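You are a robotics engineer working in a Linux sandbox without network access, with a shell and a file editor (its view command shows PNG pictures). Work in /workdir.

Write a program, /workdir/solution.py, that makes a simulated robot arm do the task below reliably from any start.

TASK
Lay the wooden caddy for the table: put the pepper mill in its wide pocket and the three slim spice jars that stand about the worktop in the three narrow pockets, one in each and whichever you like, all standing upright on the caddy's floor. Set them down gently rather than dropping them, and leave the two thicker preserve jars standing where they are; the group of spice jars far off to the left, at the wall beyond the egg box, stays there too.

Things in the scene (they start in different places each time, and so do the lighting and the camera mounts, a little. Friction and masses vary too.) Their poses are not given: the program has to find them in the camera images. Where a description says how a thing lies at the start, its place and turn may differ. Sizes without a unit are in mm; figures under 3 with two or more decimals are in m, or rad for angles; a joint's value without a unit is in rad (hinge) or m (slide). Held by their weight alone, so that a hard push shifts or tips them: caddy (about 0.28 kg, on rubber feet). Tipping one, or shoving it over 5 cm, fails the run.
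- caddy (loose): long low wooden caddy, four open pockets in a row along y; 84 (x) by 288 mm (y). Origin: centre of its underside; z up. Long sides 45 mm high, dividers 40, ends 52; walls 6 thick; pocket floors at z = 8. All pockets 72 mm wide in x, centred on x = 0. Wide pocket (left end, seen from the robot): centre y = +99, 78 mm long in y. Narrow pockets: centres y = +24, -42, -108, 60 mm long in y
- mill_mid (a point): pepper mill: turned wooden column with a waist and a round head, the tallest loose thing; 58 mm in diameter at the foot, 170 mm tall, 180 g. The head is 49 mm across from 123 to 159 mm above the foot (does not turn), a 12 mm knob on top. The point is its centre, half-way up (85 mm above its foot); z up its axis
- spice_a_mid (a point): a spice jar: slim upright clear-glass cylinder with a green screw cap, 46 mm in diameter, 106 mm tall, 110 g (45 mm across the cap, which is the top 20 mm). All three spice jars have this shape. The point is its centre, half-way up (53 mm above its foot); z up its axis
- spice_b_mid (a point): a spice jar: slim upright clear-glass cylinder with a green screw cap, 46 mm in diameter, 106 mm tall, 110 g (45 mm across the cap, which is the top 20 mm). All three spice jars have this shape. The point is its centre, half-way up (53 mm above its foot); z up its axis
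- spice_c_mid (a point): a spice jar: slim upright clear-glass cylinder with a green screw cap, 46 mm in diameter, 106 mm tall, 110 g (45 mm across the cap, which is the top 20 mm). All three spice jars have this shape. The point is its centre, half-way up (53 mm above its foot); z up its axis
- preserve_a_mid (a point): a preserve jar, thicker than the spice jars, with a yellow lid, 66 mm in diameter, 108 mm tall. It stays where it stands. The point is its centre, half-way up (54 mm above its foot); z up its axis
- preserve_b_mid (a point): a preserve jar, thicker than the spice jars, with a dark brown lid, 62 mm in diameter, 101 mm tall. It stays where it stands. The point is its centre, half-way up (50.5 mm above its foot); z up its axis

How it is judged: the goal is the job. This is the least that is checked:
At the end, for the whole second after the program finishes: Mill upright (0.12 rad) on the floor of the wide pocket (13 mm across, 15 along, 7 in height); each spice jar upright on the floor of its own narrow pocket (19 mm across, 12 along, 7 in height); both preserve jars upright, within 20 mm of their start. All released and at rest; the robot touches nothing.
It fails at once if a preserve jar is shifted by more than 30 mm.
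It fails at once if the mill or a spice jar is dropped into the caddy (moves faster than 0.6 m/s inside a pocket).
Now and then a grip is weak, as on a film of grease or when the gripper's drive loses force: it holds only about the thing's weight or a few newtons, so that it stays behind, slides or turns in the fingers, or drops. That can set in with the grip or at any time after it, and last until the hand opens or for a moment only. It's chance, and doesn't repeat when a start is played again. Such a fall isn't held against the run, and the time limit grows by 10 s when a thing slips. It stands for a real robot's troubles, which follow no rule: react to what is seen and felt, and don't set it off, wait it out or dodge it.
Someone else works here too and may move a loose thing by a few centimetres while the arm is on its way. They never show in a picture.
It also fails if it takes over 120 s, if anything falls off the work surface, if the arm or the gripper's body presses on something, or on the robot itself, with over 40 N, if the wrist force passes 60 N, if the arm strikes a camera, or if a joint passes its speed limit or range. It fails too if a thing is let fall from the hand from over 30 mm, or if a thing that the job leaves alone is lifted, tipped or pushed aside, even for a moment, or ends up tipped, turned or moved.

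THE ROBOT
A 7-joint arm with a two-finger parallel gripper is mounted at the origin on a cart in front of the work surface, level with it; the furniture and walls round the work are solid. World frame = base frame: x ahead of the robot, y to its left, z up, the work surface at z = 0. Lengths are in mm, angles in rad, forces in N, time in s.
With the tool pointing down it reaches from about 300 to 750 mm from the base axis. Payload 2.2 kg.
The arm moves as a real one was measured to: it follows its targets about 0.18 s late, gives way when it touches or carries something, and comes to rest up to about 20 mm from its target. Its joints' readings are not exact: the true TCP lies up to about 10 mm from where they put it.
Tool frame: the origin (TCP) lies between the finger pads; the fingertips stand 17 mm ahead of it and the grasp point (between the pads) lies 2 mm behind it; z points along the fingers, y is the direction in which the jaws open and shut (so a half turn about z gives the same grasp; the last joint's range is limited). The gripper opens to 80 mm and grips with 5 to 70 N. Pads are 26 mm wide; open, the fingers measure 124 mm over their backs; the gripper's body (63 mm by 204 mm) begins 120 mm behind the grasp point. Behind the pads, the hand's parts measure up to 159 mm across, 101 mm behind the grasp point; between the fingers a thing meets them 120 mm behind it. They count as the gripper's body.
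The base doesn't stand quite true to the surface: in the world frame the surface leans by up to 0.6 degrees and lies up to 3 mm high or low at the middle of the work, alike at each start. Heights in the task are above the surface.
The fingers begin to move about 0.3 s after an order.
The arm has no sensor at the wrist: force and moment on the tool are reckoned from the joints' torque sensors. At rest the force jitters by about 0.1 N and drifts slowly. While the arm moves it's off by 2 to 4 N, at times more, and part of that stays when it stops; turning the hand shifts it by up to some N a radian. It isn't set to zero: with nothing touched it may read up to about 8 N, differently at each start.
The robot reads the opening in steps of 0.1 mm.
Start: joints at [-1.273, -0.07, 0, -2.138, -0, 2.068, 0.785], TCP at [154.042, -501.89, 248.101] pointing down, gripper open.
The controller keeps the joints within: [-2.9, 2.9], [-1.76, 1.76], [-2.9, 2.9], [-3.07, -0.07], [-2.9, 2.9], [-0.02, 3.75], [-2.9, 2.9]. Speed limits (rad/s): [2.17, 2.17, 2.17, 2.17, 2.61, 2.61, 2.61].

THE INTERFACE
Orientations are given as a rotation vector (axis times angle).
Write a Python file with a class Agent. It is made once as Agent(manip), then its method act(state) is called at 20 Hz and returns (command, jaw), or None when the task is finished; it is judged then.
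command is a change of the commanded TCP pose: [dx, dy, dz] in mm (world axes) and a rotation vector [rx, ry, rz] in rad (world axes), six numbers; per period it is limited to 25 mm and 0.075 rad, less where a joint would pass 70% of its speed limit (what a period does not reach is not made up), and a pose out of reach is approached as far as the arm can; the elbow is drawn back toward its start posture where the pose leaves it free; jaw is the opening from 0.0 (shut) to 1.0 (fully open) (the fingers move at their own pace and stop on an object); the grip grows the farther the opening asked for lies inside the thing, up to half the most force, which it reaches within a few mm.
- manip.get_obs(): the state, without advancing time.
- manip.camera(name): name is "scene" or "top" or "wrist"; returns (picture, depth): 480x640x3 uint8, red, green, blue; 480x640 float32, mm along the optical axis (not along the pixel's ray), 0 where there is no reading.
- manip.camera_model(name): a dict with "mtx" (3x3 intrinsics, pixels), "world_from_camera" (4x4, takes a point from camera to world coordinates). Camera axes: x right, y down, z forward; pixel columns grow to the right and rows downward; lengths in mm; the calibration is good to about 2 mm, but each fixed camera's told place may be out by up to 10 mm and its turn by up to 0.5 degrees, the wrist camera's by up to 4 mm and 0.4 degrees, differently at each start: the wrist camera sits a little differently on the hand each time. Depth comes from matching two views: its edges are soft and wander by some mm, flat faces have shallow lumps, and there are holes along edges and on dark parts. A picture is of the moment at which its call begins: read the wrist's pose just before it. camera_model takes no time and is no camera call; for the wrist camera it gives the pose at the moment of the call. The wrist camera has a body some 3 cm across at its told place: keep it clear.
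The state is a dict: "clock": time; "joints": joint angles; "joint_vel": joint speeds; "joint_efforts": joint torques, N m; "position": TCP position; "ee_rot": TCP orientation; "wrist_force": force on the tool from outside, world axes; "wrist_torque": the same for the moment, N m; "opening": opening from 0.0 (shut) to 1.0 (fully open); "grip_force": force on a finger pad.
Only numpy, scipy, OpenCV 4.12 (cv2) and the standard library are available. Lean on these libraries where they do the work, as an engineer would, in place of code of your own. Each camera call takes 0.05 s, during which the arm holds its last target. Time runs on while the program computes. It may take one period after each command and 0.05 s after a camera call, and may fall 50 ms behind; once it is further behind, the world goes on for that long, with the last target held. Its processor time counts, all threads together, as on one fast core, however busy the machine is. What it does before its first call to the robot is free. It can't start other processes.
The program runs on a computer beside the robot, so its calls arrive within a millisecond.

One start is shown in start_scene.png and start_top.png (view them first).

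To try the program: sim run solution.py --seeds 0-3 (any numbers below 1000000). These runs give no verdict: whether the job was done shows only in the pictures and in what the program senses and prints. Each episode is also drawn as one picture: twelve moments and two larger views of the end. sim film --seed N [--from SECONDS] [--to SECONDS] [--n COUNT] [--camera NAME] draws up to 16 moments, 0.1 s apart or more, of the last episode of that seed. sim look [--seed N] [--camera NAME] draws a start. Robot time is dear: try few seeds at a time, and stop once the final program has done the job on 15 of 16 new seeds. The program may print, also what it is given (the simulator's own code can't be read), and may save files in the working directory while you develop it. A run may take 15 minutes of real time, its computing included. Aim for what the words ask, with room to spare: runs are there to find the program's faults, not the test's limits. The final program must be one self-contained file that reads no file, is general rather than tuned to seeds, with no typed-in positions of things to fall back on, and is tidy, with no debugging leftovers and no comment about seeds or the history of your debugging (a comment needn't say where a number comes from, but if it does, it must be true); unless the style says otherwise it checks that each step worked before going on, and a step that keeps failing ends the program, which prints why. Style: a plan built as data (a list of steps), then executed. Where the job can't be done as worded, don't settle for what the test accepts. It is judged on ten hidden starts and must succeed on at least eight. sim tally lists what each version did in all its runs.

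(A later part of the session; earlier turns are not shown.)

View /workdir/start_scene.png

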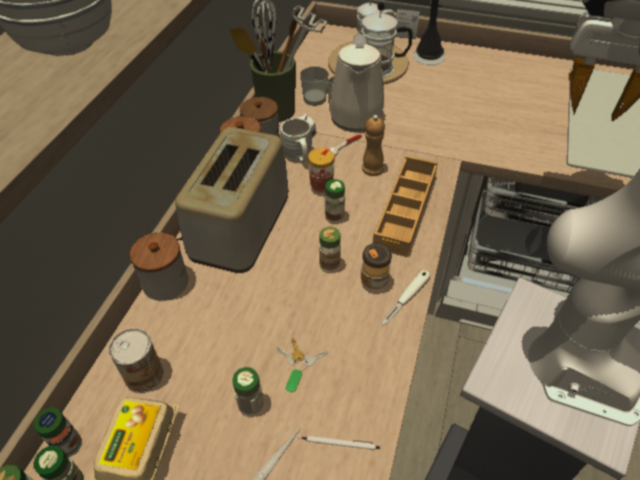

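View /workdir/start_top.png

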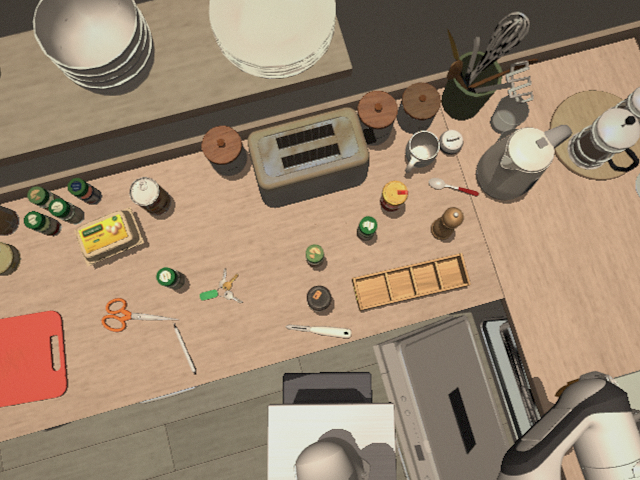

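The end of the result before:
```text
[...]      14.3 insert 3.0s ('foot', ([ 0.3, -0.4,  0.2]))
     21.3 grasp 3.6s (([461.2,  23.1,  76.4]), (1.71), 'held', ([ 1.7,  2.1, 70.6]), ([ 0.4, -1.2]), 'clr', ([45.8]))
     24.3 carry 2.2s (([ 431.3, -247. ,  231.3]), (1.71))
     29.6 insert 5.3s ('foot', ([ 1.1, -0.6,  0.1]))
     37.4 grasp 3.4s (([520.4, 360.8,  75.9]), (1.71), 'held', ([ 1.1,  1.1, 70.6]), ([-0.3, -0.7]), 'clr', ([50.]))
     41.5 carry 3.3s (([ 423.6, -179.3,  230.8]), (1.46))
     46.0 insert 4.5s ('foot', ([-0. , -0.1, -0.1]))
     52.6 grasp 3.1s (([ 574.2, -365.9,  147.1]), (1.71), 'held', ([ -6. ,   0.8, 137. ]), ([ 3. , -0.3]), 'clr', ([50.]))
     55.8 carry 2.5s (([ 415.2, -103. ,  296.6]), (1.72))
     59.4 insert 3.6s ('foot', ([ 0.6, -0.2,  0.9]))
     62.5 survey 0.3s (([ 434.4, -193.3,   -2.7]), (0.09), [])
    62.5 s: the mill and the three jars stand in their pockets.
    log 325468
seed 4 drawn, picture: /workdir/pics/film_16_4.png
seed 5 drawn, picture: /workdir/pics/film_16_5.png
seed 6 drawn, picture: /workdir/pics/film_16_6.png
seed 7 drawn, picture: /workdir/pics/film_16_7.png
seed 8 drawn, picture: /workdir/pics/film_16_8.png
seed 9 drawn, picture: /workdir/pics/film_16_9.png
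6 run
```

```bash
cd /workdir; cat > lg.py <<'E'
import pickle,sys,numpy as np
np.set_printoptions(precision=1,suppress=True,linewidth=200)
log=pickle.load(open('data/r%s/log.pkl'%sys.argv[1],'rb'));a,b=float(sys.argv[2]),float(sys.argv[3]);k=int(sys.argv[4]) if len(sys.argv)>4 else 1
for st,ref,I,tag,h in [x for x in log if a<=x[0]['clock']<=b][::k]:
    print('%.2f'%st['clock'],tag,st['position'],'e',st['position']-ref[:3],'Iz %.1f'%I[2],'F',st['wrist_force'],'%.1f %.1f'%(st['opening']*80,st['grip_force']),(h[0],np.degrees(h[1][:2])) .__repr__().replace('array','') if h else '')
E
python3 lg.py 349457 6.7 10 2; echo; python3 lg.py 325335 51.8 55 2; echo; python3 lg.py 346780 62.8 64.2 1; echo;  python3 lg.py 346780 49 59 3
```

```text
6.72 grasp [493.2 -20.5  70.5] e [-0.9 -0.6 -2.6] Iz 1.1 F [-1.9 -1.9 -0. ] 63.9 0.0 
6.83 grasp [493.2 -20.5  70.5] e [-1.  -0.6 -2.7] Iz 1.1 F [-1.7 -1.7  0.2] 54.4 0.0 
6.92 grasp [493.3 -20.8  70.5] e [-0.8 -0.9 -2.7] Iz 1.1 F [-2.  -2.  -0.2] 44.6 2.8 
7.03 grasp [493.4 -21.   70.5] e [-0.7 -1.1 -2.6] Iz 1.1 F [-1.7 -2.   0.6] 42.7 35.0 
7.17 free_hand [493.5 -21.   70.5] e [-0.2  0.4 -1.2] Iz 1.9 F [-1.3 -2.3  0.1] 43.9 5.5 (([-1.3, -0.3, 69.5]), ([-1.1,  0.3]))
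7.28 free_hand [493.5 -21.2  70.5] e [-0.5  1.  -3.9] Iz 2.6 F [-0.9 -2.   0.1] 43.5 4.4 (([-1.3, -0.3, 69.5]), ([-1.1,  0.3]))
7.38 free_hand [493.5 -22.2  70.5] e [-0.6  0.3 -4.9] Iz 3.2 F [-0.5 -0.7 -0.1] 43.4 4.4 (([-1.3, -0.3, 69.5]), ([-1.1,  0.3]))
7.47 free_hand [494.  -23.2  70.9] e [-0.1 -0.7 -3.5] Iz 3.6 F [-1.4 -1.5 -1.6] 43.4 4.4 (([-1.3, -0.3, 69.5]), ([-1.1,  0.3]))
7.58 free_hand [495.  -24.   71.7] e [ 0.9 -1.5 -0.7] Iz 3.6 F [-2.3 -0.7 -2.3] 43.4 4.4 (([-1.3, -0.3, 69.5]), ([-1.1,  0.3]))
7.67 free_hand [495.1 -24.4  72.5] e [ 1.  -1.8  2.1] Iz 3.6 F [-2.2 -0.8 -3.2] 43.5 4.4 (([-1.3, -0.3, 69.5]), ([-1.1,  0.3]))
7.78 free_hand [494.9 -24.4  72.7] e [ 0.8 -1.9  4.3] Iz 3.6 F [-1.8 -0.8 -3.2] 43.5 4.4 (([-1.3, -0.3, 69.5]), ([-1.1,  0.3]))
7.88 free_hand [494.9 -24.1  72.6] e [ 0.8 -1.6  6.2] Iz 3.6 F [-0.9 -0.6 -2.7] 43.5 4.4 (([-1.3, -0.3, 69.5]), ([-1.1,  0.3]))
7.97 free_hand [494.6 -23.5  72. ] e [ 0.5 -1.   7.6] Iz 3.6 F [-0.8  0.1 -2.3] 43.4 4.4 (([-1.3, -0.3, 69.5]), ([-1.1,  0.3]))
8.07 free_hand [493.7 -22.6  70.2] e [-0.4 -0.1  7.7] Iz 3.6 F [-0.3  0.6 -1.9] 43.4 4.4 (([-1.3, -0.3, 69.5]), ([-1.1,  0.3]))
8.18 free_hand [492.3 -22.1  67.5] e [-1.8  0.4  7.1] Iz 3.6 F [-0.1  0.7 -1.9] 43.4 4.4 (([-1.3, -0.3, 69.5]), ([-1.1,  0.3]))
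8.28 free_hand [491.  -22.2  64.9] e [-3.1  0.3  2. ] Iz 3.6 F [-0.1  2.  -0.8] 43.5 4.4 (([-1.3, -0.3, 69.5]), ([-1.1,  0.3]))
8.38 free_hand [491.1 -22.7  63.1] e [-3.1 -0.1  0.2] Iz 3.6 F [-0.5  1.9 -0.9] 43.5 4.4 (([-1.3, -0.3, 69.5]), ([-1.1,  0.3]))
8.47 release [491.4 -22.9  62.7] e [-2.7 -0.4 -0.2] Iz 3.6 F [-1.3  1.9 -1.3] 43.5 4.4 (([-1.3, -0.3, 69.5]), ([-1.1,  0.3]))
8.57 release [491.8 -22.8  63. ] e [-2.3 -0.3  0. ] Iz 3.6 F [-0.9  1.6 -2. ] 43.5 4.4 (([-1.3, -0.3, 69.5]), ([-1.1,  0.3]))
8.68 release [492.2 -22.7  63.2] e [-1.9 -0.1  0.3] Iz 3.6 F [-0.8  0.9 -1.9] 43.5 4.4 (([-1.3, -0.3, 69.5]), ([-1.1,  0.3]))
8.78 release [492.4 -22.6  63.3] e [-1.7 -0.1  0.4] Iz 3.6 F [-1.1  0.7 -1.7] 45.7 0.0 (([-1.3, -0.3, 69.5]), ([-1.1,  0.3]))
8.88 release [492.7 -22.7  63.5] e [-1.4 -0.1  0.6] Iz 3.6 F [-0.9  0.  -1.5] 54.3 0.0 (([-1.3, -0.3, 69.5]), ([-1.1,  0.3]))
8.97 release [492.8 -22.7  63.6] e [-1.3 -0.2  0.7] Iz 3.6 F [-1.  -0.2 -1.3] 64.1 0.0 (([-1.3, -0.3, 69.5]), ([-1.1,  0.3]))
9.07 release [492.8 -22.8  63.6] e [-1.3 -0.3 -1.8] Iz 3.5 F [-0.9 -0.3 -1.5] 69.3 0.0 
9.18 release [492.9 -22.7  63.6] e [-1.3 -0.2 -7.4] Iz 3.4 F [-1.1 -0.  -1.2] 69.9 0.0 
9.28 release [493.6 -22.6  64.1] e [ -0.5  -0.1 -15.9] Iz 4.0 F [-1.7 -0.6 -1.7] 70.0 0.0 
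9.38 release [496.2 -22.6  66. ] e [  2.1  -0.1 -26.1] Iz 5.6 F [-2.3 -0.8 -1.6] 70.0 0.0 
9.47 release [498.7 -22.9  71.6] e [  4.6  -0.4 -33.5] Iz 7.2 F [-1.3 -1.  -0.2] 70.0 0.0 
9.57 release [498.8 -23.4  83.4] e [  4.6  -0.8 -34.7] Iz 8.9 F [-1.2 -2.6 -1.6] 70.0 0.0 
9.68 release [498.  -23.6 100.7] e [  3.9  -1.1 -28.1] Iz 10.6 F [ 0.3 -0.1 -1.1] 70.0 0.0 
9.78 release [497.3 -23.4 119.2] e [  3.1  -0.9 -16.9] Iz 11.4 F [-1.5 -0.1 -1.2] 70.0 0.0 
9.88 release [496.1 -22.9 134.1] e [ 2.  -0.4 -6.2] Iz 10.7 F [-2.3 -1.4  1.1] 70.0 0.0 
9.97 release [494.6 -22.4 142.6] e [0.5 0.1 1.4] Iz 9.2 F [-0.6 -0.1  0.3] 70.0 0.0 

51.83 grasp [ 599.9 -145.8  139.9] e [ 0.7 -0.2 -2.6] Iz 1.2 F [ 1.9 -5.1 -0.6] 67.9 0.0 
51.93 grasp [ 600.  -145.7  139.9] e [ 0.8 -0.1 -2.6] Iz 1.2 F [ 1.7 -5.2 -0.7] 59.2 0.0 
52.03 grasp [ 600.  -145.5  139.9] e [ 0.8  0.1 -2.6] Iz 1.2 F [ 1.6 -4.9 -0.8] 49.5 0.0 
52.13 grasp [ 600.  -145.5  139.9] e [ 0.8  0.1 -2.6] Iz 1.2 F [ 1.4 -5.  -0.2] 42.9 35.0 
52.23 lift [ 600.  -145.5  139.8] e [ 0.8  0.1 -3.1] Iz 1.6 F [ 1.5 -5.  -0.3] 42.9 35.0 (([ -0.7,   2.5, 136.3]), ([ 1.2, -1.1]))
52.38 lift [ 600.1 -145.5  139.9] e [ 0.9  0.1 -8.2] Iz 2.4 F [ 1.5 -5.2 -0.6] 43.7 23.4 (([ -0.7,   2.5, 136.3]), ([ 1.2, -1.1]))
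52.48 lift [ 600.2 -145.6  140.1] e [  1.    0.  -14.5] Iz 3.7 F [ 1.9 -5.2 -2.4] 43.7 23.4 (([ -0.7,   2.5, 136.3]), ([ 1.2, -1.1]))
52.58 lift [ 600.5 -145.8  141.5] e [  1.4  -0.2 -18.8] Iz 5.4 F [ 0.6 -4.9 -3.1] 43.5 23.4 (([ -0.6,   0.4, 137.4]), ([ 1. , -0.1]))
52.73 lift [ 601.8 -146.5  149.2] e [  2.6  -1.  -15.1] Iz 7.1 F [ 1.2 -5.  -2.9] 43.2 23.4 (([ -0.6,   0.4, 137.4]), ([ 1. , -0.1]))
52.83 lift [ 600.5 -146.3  155.9] e [ 1.3 -0.7 -8.5] Iz 8.8 F [ 0.2 -5.9 -1.8] 42.5 23.4 (([ -0.6,   0.4, 137.4]), ([ 1. , -0.1]))
52.93 lift [ 598.4 -145.7  163.1] e [-0.7 -0.1 -1.3] Iz 9.5 F [-2.7 -5.1 12.3] 38.5 24.9 (([ -0.6,   0.4, 137.4]), ([ 1. , -0.1]))
53.08 free_hand [ 599.5 -146.5  177.1] e [0.6 0.4 5.2] Iz 7.8 F [ 1.1 -5.  -1.5] 25.4 28.8 (([ -0.5,  -2.8, 166.2]), ([1.3, 1.1]))
53.18 free_hand [ 598.8 -146.2  174.5] e [-0.   0.8  2.2] Iz 6.3 F [ 2.2 -4.7 -1.5] 25.4 28.8 (([ -0.5,  -2.8, 166.2]), ([1.3, 1.1]))
53.28 free_hand [ 597.6 -146.4  170.7] e [-1.2  0.6 -0.5] Iz 6.2 F [ 2.3 -5.9  4.7] 25.5 30.7 (([ -0.5,  -2.8, 166.2]), ([1.3, 1.1]))
53.38 free_hand [ 597.5 -147.3  171. ] e [-1.4 -0.4  1.7] Iz 6.2 F [ 2.  -4.8  1.4] 25.5 29.3 (([ -0.5,  -2.8, 166.2]), ([1.3, 1.1]))
53.48 free_hand [ 597.9 -147.3  171.1] e [-1.  -0.3  3.9] Iz 6.2 F [ 1.7 -5.3  0.4] 25.4 29.1 (([ -0.5,  -2.8, 166.2]), ([1.3, 1.1]))
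53.58 free_hand [ 598.5 -147.3  171.1] e [-0.4 -0.3  5.8] Iz 6.2 F [ 1.  -4.7  2.6] 25.4 29.5 (([ -0.5,  -2.8, 166.2]), ([1.3, 1.1]))
53.68 free_hand [ 599.2 -147.4  171. ] e [ 0.4 -0.4  7.7] Iz 6.2 F [ 0.4 -4.5  5.2] 25.5 30.0 (([ -0.5,  -2.8, 166.2]), ([1.3, 1.1]))
53.78 free_hand [ 599.8 -147.4  170.8] e [ 1.  -0.5  2. ] Iz 6.2 F [ 0.3 -5.2  7.8] 25.5 30.6 (([ -0.5,  -2.8, 166.2]), ([1.3, 1.1]))
53.88 free_hand [ 600.2 -147.4  170.8] e [ 1.4 -0.4  2. ] Iz 6.2 F [-0.1 -4.9  8.6] 25.6 30.8 (([ -0.5,  -2.8, 166.2]), ([1.3, 1.1]))
53.98 release [ 600.2 -147.3  171. ] e [ 1.4 -0.3  2.1] Iz 6.2 F [-0.4 -5.2  7.3] 25.5 30.3 (([ -0.5,  -2.8, 166.2]), ([1.3, 1.1]))
54.08 release [ 600.1 -147.3  171. ] e [ 1.3 -0.3  2.2] Iz 6.2 F [-0.3 -5.1  6.5] 25.5 30.1 (([ -0.5,  -2.8, 166.2]), ([1.3, 1.1]))
54.18 release [ 600.1 -147.3  171.1] e [ 1.3 -0.3  2.3] Iz 6.2 F [-0.  -5.1  5.6] 25.4 29.9 (([ -0.5,  -2.8, 166.2]), ([1.3, 1.1]))
54.28 release [ 600.1 -147.3  171.1] e [ 1.3 -0.3  2.3] Iz 6.2 F [-0.2 -4.8  6.3] 27.9 16.5 (([ -0.5,  -2.8, 166.2]), ([1.3, 1.1]))
54.38 release [ 600.4 -147.3  171.9] e [ 1.5 -0.3  3.1] Iz 6.2 F [ 0.4 -5.   5.9] 36.3 0.8 (([ -0.5,  -2.8, 166.2]), ([1.3, 1.1]))
54.48 release [ 600.  -147.1  171.6] e [ 1.1 -0.2  2.8] Iz 6.2 F [ 0.6 -5.2  3.6] 45.9 0.1 (([ -0.5,  -2.8, 166.2]), ([1.3, 1.1]))
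54.58 release [ 598.8 -146.9  170.4] e [-0.   0.1  1.6] Iz 6.2 F [ 1.2 -4.8  3. ] 55.9 0.0 (([ -0.5,  -2.8, 166.2]), ([1.3, 1.1]))
54.68 release [ 598.3 -146.7  169.8] e [-0.5  0.3  1. ] Iz 6.2 F [ 1.  -5.3  2.4] 65.8 0.0 (([ -0.5,  -2.8, 166.2]), ([1.3, 1.1]))
54.78 release [ 598.4 -146.7  169.9] e [-0.5  0.2 -1.8] Iz 5.9 F [ 1.2 -5.2  2.5] 69.5 0.0 
54.88 release [ 598.5 -146.8  169.9] e [-0.4  0.2 -8.9] Iz 5.8 F [ 1.  -4.9  2.5] 69.9 0.0 
54.98 release [ 598.6 -146.8  170.2] e [ -0.3   0.2 -19.9] Iz 6.4 F [ 1.2 -4.7  1.9] 70.0 0.0 

62.83 grasp [ 583.  -102.2  142.2] e [ 1.  -0.2 -2.2] Iz 1.1 F [-1.4 -3.4  0.3] 67.9 0.0 
62.88 grasp [ 583.  -102.3  142.2] e [ 1.  -0.2 -2.1] Iz 1.1 F [-1.5 -3.6  0.5] 63.9 0.0 
62.92 grasp [ 583.  -102.2  142.2] e [ 1.  -0.2 -2.2] Iz 1.1 F [-1.4 -3.6  0.5] 59.2 0.0 
62.98 grasp [ 583.  -102.1  142.2] e [ 1.  -0.1 -2.2] Iz 1.1 F [-1.3 -3.6  0.4] 54.4 0.0 
63.02 grasp [ 583.  -102.   142.2] e [ 1.   0.  -2.2] Iz 1.1 F [-1.7 -3.2  1. ] 49.5 0.3 
63.08 grasp [ 583.1 -101.9  142.2] e [ 1.1  0.2 -2.2] Iz 1.1 F [-1.9 -2.7  1.2] 44.6 13.6 
63.12 grasp [ 583.1 -101.7  142.2] e [ 1.1  0.3 -2.1] Iz 1.1 F [-1.4 -2.5  1.9] 42.5 35.1 
63.17 grasp [ 583.1 -101.7  142.2] e [ 1.1  0.4 -2.1] Iz 1.1 F [-1.5 -2.7  2. ] 42.5 35.1 
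63.23 lift [ 583.2 -101.7  142.2] e [ 1.1  0.3 -2.7] Iz 1.4 F [-1.2 -2.6  1.8] 43.4 20.1 (([ -1.4,   3.3, 136.6]), ([ 1.6, -1.4]))
63.33 free_hand [ 583.2 -101.9  142.3] e [-0.6 -0.1 -0.1] Iz 1.7 F [-1.  -2.9  1.6] 45.8 4.5 (([ -1.4,   3.3, 136.6]), ([ 1.6, -1.4]))
63.38 free_hand [ 583.2 -102.   142.3] e [-1.3 -0.2 -0.2] Iz 2.0 F [-1.  -2.8  1.5] 45.8 4.4 (([ -1.4,   3.3, 136.6]), ([ 1.6, -1.4]))
63.42 free_hand [ 583.1 -102.   142.3] e [-2.  -0.3 -0.3] Iz 2.2 F [-0.9 -3.   1.7] 45.8 4.3 (([ -1.4,   3.3, 136.6]), ([ 1.6, -1.4]))
63.48 free_hand [ 583.2 -102.   142.3] e [-2.4 -0.3 -0.4] Iz 2.3 F [-1.  -3.   1.8] 45.8 4.3 (([ -1.4,   3.3, 136.6]), ([ 1.6, -1.4]))
63.52 free_hand [ 583.2 -101.8  142.3] e [-2.4 -0.1 -0.4] Iz 2.4 F [-1.2 -3.   1.4] 45.8 4.3 (([ -1.4,   3.3, 136.6]), ([ 1.6, -1.4]))
63.58 free_hand [ 583.2 -101.5  142.2] e [-2.4  0.2 -0.4] Iz 2.4 F [-1.  -2.9  1.1] 45.8 4.3 (([ -1.4,   3.3, 136.6]), ([ 1.6, -1.4]))
63.62 free_hand [ 583.3 -101.1  142.2] e [-2.3  0.5  0.6] Iz 2.4 F [-1.2 -3.   1.9] 45.8 4.3 (([ -1.4,   3.3, 136.6]), ([ 1.6, -1.4]))
63.67 free_hand [ 583.4 -100.9  142.3] e [-2.2  0.8  1.7] Iz 2.4 F [-0.9 -2.4  1.6] 45.8 4.3 (([ -1.4,   3.3, 136.6]), ([ 1.6, -1.4]))
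63.73 free_hand [ 583.4 -100.7  142.4] e [-2.2  1.   2.8] Iz 2.4 F [-1.  -2.5  1.3] 45.8 4.4 (([ -1.4,   3.3, 136.6]), ([ 1.6, -1.4]))
63.77 free_hand [ 583.4 -100.6  142.4] e [-2.2  1.1  3.8] Iz 2.4 F [-0.8 -2.2  1.2] 45.8 4.4 (([ -1.4,   3.3, 136.6]), ([ 1.6, -1.4]))
63.83 free_hand [ 583.5 -100.6  142.3] e [-2.1  1.   4.7] Iz 2.4 F [-0.8 -2.1  1.9] 45.8 4.4 (([ -1.4,   3.3, 136.6]), ([ 1.6, -1.4]))
63.88 free_hand [ 583.8 -100.7  142. ] e [-1.8  1.   5.4] Iz 2.4 F [-1.1 -1.9  1.3] 45.8 4.3 (([ -1.4,   3.3, 136.6]), ([ 1.6, -1.4]))
63.92 free_hand [ 584.1 -100.8  141.4] e [-1.5  0.9  5.7] Iz 2.4 F [-1.4 -2.1  1.4] 45.8 4.3 (([ -1.4,   3.3, 136.6]), ([ 1.6, -1.4]))
63.98 free_hand [ 584.5 -100.8  140.3] e [-1.1  0.8  5.7] Iz 2.4 F [-0.8 -1.6  1.1] 45.9 4.3 (([ -1.4,   3.3, 136.6]), ([ 1.6, -1.4]))
64.03 free_hand [ 584.8 -100.9  139. ] e [-0.8  0.8  5.4] Iz 2.4 F [-1.3 -1.8  1.1] 45.9 4.3 (([ -1.4,   3.3, 136.6]), ([ 1.6, -1.4]))
64.08 free_hand [ 584.8 -100.9  137.5] e [-0.8  0.8  4.9] Iz 2.4 F [-1.  -1.3  1.3] 46.1 4.3 (([ -1.4,   3.3, 136.6]), ([ 1.6, -1.4]))
64.12 free_hand [ 584.7 -100.9  136.1] e [-0.9  0.8  4.4] Iz 2.4 F [ 0.1 -2.   0.5] 46.2 4.3 (([ -1.4,   3.3, 136.6]), ([ 1.6, -1.4]))
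64.17 free_hand [ 584.5 -101.   134.8] e [-1.1  0.7  4.2] Iz 2.4 F [ 0.7 -2.3  0.5] 46.3 4.3 (([ -1.4,   3.3, 136.6]), ([ 1.6, -1.4]))

49.04 lift [531.9 342.5  73. ] e [ -0.6  -0.1 -14.7] Iz 4.9 F [-1.2 -1.4 -2. ] 41.8 35.0 (([ 1.4,  1.4, 68.9]), ([ 0.5, -0.8]))
49.24 lift [534.7 343.9  80. ] e [  2.2   1.3 -16.7] Iz 7.4 F [-0.9 -1.1 -2.2] 41.8 35.0 (([ 1.4,  1.7, 69. ]), ([ 0.6, -1.2]))
49.39 lift [534.9 343.8  91.2] e [ 2.4  1.3 -6.5] Iz 9.7 F [ 1.3 -2.6 -1.3] 41.8 35.0 (([ 1.4,  1.7, 69. ]), ([ 0.6, -1.2]))
49.54 carry [533.2 343.  101.3] e [0.7 1.  3.5] Iz 9.2 F [-1.6 -3.1 -1.8] 41.8 35.0 (([ 1.3,  1.8, 68.9]), ([ 0.7, -1.1]))
49.83 carry [533.  342.8 102.1] e [ 1.5 13.6  0. ] Iz 7.5 F [-0.7 -2.  -1.3] 41.8 35.0 (([ 1.3,  1.8, 68.9]), ([ 0.7, -1.1]))
50.02 carry [535.  334.8  99.7] e [  6.   36.2 -12.5] Iz 7.8 F [-1.7 -3.9 -0.9] 41.8 35.0 (([ 1.5,  1.5, 69. ]), ([ 0.6, -1. ]))
50.17 carry [535.9 317.1 100.9] e [  9.3  50.7 -22.1] Iz 10.3 F [-1.8 -3.  -1.7] 41.8 35.0 (([ 1.5,  1.5, 69. ]), ([ 0.6, -1. ]))
50.38 carry [536.  268.  122.3] e [ 12.9  45.5 -15.2] Iz 12.2 F [ 0.  -3.5 -1.1] 41.8 35.0 (([ 1.3,  1.5, 69. ]), ([ 0.6, -1. ]))
50.52 carry [529.9 232.6 139. ] e [ 9.4 43.  -9.5] Iz 11.5 F [-3.3 -1.3 -0.3] 41.8 35.0 (([ 1.3,  1.5, 69. ]), ([ 0.6, -1. ]))
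50.73 carry [520.1 186.1 150.4] e [  3.1  40.4 -12.7] Iz 10.7 F [-3.  -3.2 -1.4] 41.8 35.0 (([ 1.4,  1.5, 68.9]), ([ 0.6, -1.1]))
50.88 carry [517.4 156.3 156.9] e [  3.   43.4 -17.2] Iz 12.1 F [-2.5  0.5 -1.1] 41.8 35.0 (([ 1.4,  1.5, 68.9]), ([ 0.6, -1.1]))
51.08 carry [516.9 105.9 175.7] e [  5.9  36.9 -12.9] Iz 13.0 F [-1.2 -4.1  0.7] 41.8 35.0 (([ 1.5,  1.5, 69. ]), ([ 0.5, -1. ]))
51.23 carry [512.6  76.1 188.8] e [  4.2  40.  -10.8] Iz 12.3 F [-1.8 -1.9 -0.6] 41.8 35.0 (([ 1.4,  1.4, 68.9]), ([ 0.6, -1. ]))
51.42 carry [505.5  36.7 201.3] e [  0.5  44.5 -12.8] Iz 12.0 F [-2.  -0.7 -2.6] 41.8 35.0 (([ 1.4,  1.4, 68.9]), ([ 0.6, -1. ]))
51.58 carry [502.8   0.4 210.2] e [  0.4  41.1 -14.9] Iz 12.6 F [-1.  -2.1 -0.4] 41.8 35.0 (([ 1.5,  1.4, 69. ]), ([ 0.5, -0.7]))
51.77 carry [497.4 -47.  223.5] e [ -1.6  37.5 -14.2] Iz 13.9 F [-2.6 -1.8 -1. ] 41.8 35.0 (([ 1.5,  1.4, 69. ]), ([ 0.5, -0.7]))
51.92 carry [495.3 -76.4 236.2] e [-1.1 41.  -5.8] Iz 14.5 F [-1.  -3.  -0.7] 41.8 35.0 (([ 1.7,  1.3, 68.9]), ([ 0.4, -0.9]))
52.12 carry [ 493.6 -118.7  249.1] e [ 0.6 42.6  8.2] Iz 12.3 F [-2.5 -3.6 -1.3] 41.8 35.0 (([ 1.7,  1.3, 68.9]), ([ 0.4, -0.9]))
52.33 carry [ 485.9 -165.5  247.1] e [-3.7 39.6 11.7] Iz 9.8 F [-4.8 -4.   0.3] 41.8 35.0 (([ 1.1,  1.4, 68.9]), ([ 0.8, -0.9]))
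52.48 carry [ 481.5 -197.5  240.4] e [-5.9 35.1  8.5] Iz 7.6 F [-0.8 -2.7 -1.2] 41.8 35.0 (([ 1.1,  1.4, 68.9]), ([ 0.8, -0.9]))
52.67 carry [ 481.4 -241.8  233.1] e [-4.3 12.3  4. ] Iz 6.5 F [-1.3 -2.6 -2.6] 41.8 35.0 (([ 1.6,  1.6, 69. ]), ([ 0.5, -1.2]))
52.83 carry [ 481.7 -260.2  229.2] e [-3.7 -1.5  0.6] Iz 6.4 F [-1.8 -2.9 -2.6] 41.8 35.0 (([ 1.6,  1.6, 69. ]), ([ 0.5, -1.2]))
52.98 carry [ 482.  -266.6  228.4] e [-3.3 -7.8 -0.1] Iz 6.5 F [-2.5 -3.2 -2.9] 41.8 35.0 (([ 1.6,  1.6, 69. ]), ([ 0.5, -1.2]))
53.26 insert [ 485.3 -263.2  229.3] e [-0.6 -4.2  3.7] Iz 6.3 F [-3.3 -2.1 -1.4] 41.8 35.0 (([ 1.5,  1.4, 69. ]), ([ 0.6, -0.8]))
53.41 insert [ 486.2 -262.6  229.3] e [-0.2 -3.1 12.4] Iz 5.1 F [-3.9 -1.1 -0.8] 41.8 35.0 (([ 1.5,  1.7, 69. ]), ([ 0.5, -1.1]))
53.61 insert [ 487.6 -266.5  224.5] e [ 0.6 -6.7 28.1] Iz 2.6 F [-3.2 -2.7  1.6] 41.8 35.0 (([ 1.5,  1.7, 69. ]), ([ 0.5, -1.1]))
53.81 insert [ 488.7 -264.2  199.5] e [ 1.7 -4.3 27.1] Iz 0.1 F [-2.6 -0.7 -0.6] 41.8 35.0 (([ 1.4,  1.3, 68.9]), ([ 0.6, -0.8]))
53.96 insert [ 487.9 -261.2  177.7] e [ 0.9 -1.4 22.3] Iz -1.2 F [-2.3 -2.5  0.1] 41.8 35.0 (([ 1.4,  1.3, 68.9]), ([ 0.6, -0.8]))
54.16 insert [ 487.5 -262.5  153.3] e [ 0.5 -2.6 12.4] Iz -1.6 F [-1.5 -1.5 -1.1] 41.8 35.0 (([ 1.5,  1.6, 68.9]), ([ 0.6, -1.2]))
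54.31 insert [ 486.5 -263.1  141.9] e [-0.5 -3.2  5.1] Iz -1.4 F [-1.2 -3.8 -2. ] 41.8 35.0 (([ 1.5,  1.6, 68.9]), ([ 0.6, -1.2]))
54.51 insert [ 487.4 -260.3  133.9] e [ 0.4 -0.5 -2.8] Iz -0.6 F [-2.9 -2.8 -1.2] 41.8 35.0 (([ 1.5,  1.6, 68.9]), ([ 0.5, -1.1]))
54.66 insert [ 487.8 -259.5  133.3] e [ 0.8  0.3 -3.1] Iz 0.9 F [-3.8 -3.  -0.2] 41.8 35.0 (([ 1.5,  1.6, 69. ]), ([ 0.6, -1.2]))
54.86 insert [ 486.9 -261.2  133.2] e [-0.2 -1.5  1.4] Iz 2.2 F [-3.5 -2.9 -2.3] 41.8 35.0 (([ 1.5,  1.6, 69. ]), ([ 0.6, -1.2]))
55.01 insert [ 487.4 -260.9  133.1] e [ 0.1 -1.4  8.3] Iz 2.4 F [-3.1 -2.9 -2.7] 41.8 35.0 (([ 1.5,  1.6, 69. ]), ([ 0.6, -1.2]))
55.16 insert [ 488.3 -259.   131.1] e [ 0.8  0.2 15.2] Iz 0.9 F [-1.9 -2.8 -2.2] 41.8 35.0 (([ 1.5,  1.6, 69. ]), ([ 0.6, -1.2]))
55.31 insert [ 487.4 -258.4  121.9] e [-0.4  0.6 15.1] Iz -1.3 F [-1.3 -2.4 -0. ] 41.8 35.0 (([ 1.5,  1.6, 69. ]), ([ 0.6, -1.2]))
55.46 insert [ 486.3 -259.4  108.3] e [-1.7 -0.7  9.6] Iz -2.0 F [-0.7 -1.4 -1.6] 41.8 35.0 (([ 1.5,  1.6, 69. ]), ([ 0.6, -1.2]))
55.61 insert [ 486.8 -259.9   97.2] e [-1.3 -1.3  3.7] Iz -1.0 F [-1.1 -1.8 -0.3] 41.8 35.0 (([ 1.5,  1.6, 69. ]), ([ 0.6, -1.2]))
55.76 insert [ 488.1 -258.8   92. ] e [-0.1 -0.3  0.8] Iz 0.1 F [-1.  -1.6 -0.6] 41.8 35.0 (([ 1.5,  1.6, 69. ]), ([ 0.6, -1.2]))
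55.91 insert [ 488.8 -258.3   91.3] e [0.6 0.2 0.1] Iz 0.5 F [-1.4 -2.8 -0.9] 41.8 35.0 (([ 1.5,  1.6, 69. ]), ([ 0.6, -1.2]))
56.06 insert [ 488.6 -258.9   91.2] e [ 0.5 -0.3  3. ] Iz 0.5 F [-1.3 -2.2 -1.5] 41.8 35.0 (([ 1.5,  1.6, 69. ]), ([ 0.6, -1.2]))
56.21 insert [ 488.4 -258.9   89.9] e [ 0.2 -0.4  4.7] Iz 0.5 F [-2.5 -2.9 -1.1] 41.8 35.0 (([ 1.5,  1.6, 69. ]), ([ 0.6, -1.2]))
56.36 insert [ 488.5 -258.1   86.6] e [0.3 0.4 4.4] Iz 0.5 F [-1.1 -3.3 -0.3] 41.8 35.0 (([ 1.5,  1.6, 69. ]), ([ 0.6, -1.2]))
56.51 insert [ 488.8 -257.6   83.4] e [0.7 0.9 2. ] Iz 0.5 F [-2.8 -2.1  2.5] 41.8 35.0 (([ 1.5,  1.6, 69. ]), ([ 0.6, -1.2]))
56.66 release [ 489.3 -258.    83.5] e [1.1 0.5 2.1] Iz 0.5 F [-3.  -1.4  1.4] 41.8 35.0 (([ 1.6,  1.2, 68.9]), ([ 0.5, -1. ]))
56.86 release [ 489.3 -258.    83.4] e [1.1 0.5 2. ] Iz 0.5 F [-3.4 -1.7  2.8] 41.8 35.0 (([ 1.6,  1.2, 68.9]), ([ 0.5, -1. ]))
57.01 release [ 489.3 -258.    83.4] e [1.1 0.6 2. ] Iz 0.5 F [-3.5 -1.7  3.8] 41.8 35.0 (([ 1.6,  1.2, 68.9]), ([ 0.5, -1. ]))
57.16 release [ 489.2 -257.7   82.9] e [1.  0.9 1.5] Iz 0.5 F [-2.4 -1.6  0.3] 52.6 0.0 (([ 1.6,  1.2, 68.9]), ([ 0.5, -1. ]))
57.31 release [ 489.  -257.3   81.6] e [ 0.8  1.3 -0.7] Iz 0.5 F [-2.  -0.7  0.3] 66.9 0.0 
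57.46 release [ 489.1 -257.2   81.3] e [ 1.   1.4 -8.1] Iz 0.7 F [-1.6 -0.9 -0.1] 69.9 0.0 
57.61 release [ 489.2 -257.3   81.5] e [  1.    1.3 -22.3] Iz 2.4 F [-1.8 -0.9 -0.7] 70.0 0.0 
57.76 release [ 491.1 -258.6   88. ] e [  2.9  -0.  -35.2] Iz 4.9 F [-1.8  0.  -1.7] 70.0 0.0 
57.91 release [ 491.4 -258.3  108.8] e [  3.2   0.2 -33.5] Iz 7.4 F [-1.8 -4.8 -1.4] 70.0 0.0 
58.06 release [ 490.5 -257.9  136.9] e [  2.3   0.6 -18.9] Iz 9.3 F [-2.  -3.4  0.1] 70.0 0.0 
58.21 release [ 488.9 -258.2  156.9] e [ 0.8  0.3 -5.2] Iz 8.4 F [-3.  -0.3  0.9] 70.0 0.0 
58.36 check [ 487.6 -257.8  163. ] e [-0.6  0.7  0.5] Iz 7.2 F [-2.3 -1.9  0.3] 70.0 0.0 
58.67 approach [ 487.  -256.9  163.3] e [-5.8 -6.8 -2.3] Iz 6.9 F [-1.8 -3.1 -0.5] 70.0 0.0 
58.83 approach [ 488.1 -255.6  164.1] e [-18.8 -31.  -10.8] Iz 7.4 F [-3.6 -2.9 -1.6] 70.0 0.0 
58.98 approach [ 498.5 -239.3  169.6] e [-30.8 -55.1 -21.7] Iz 8.6 F [-2.9 -3.4  1.3] 70.0 0.0
```

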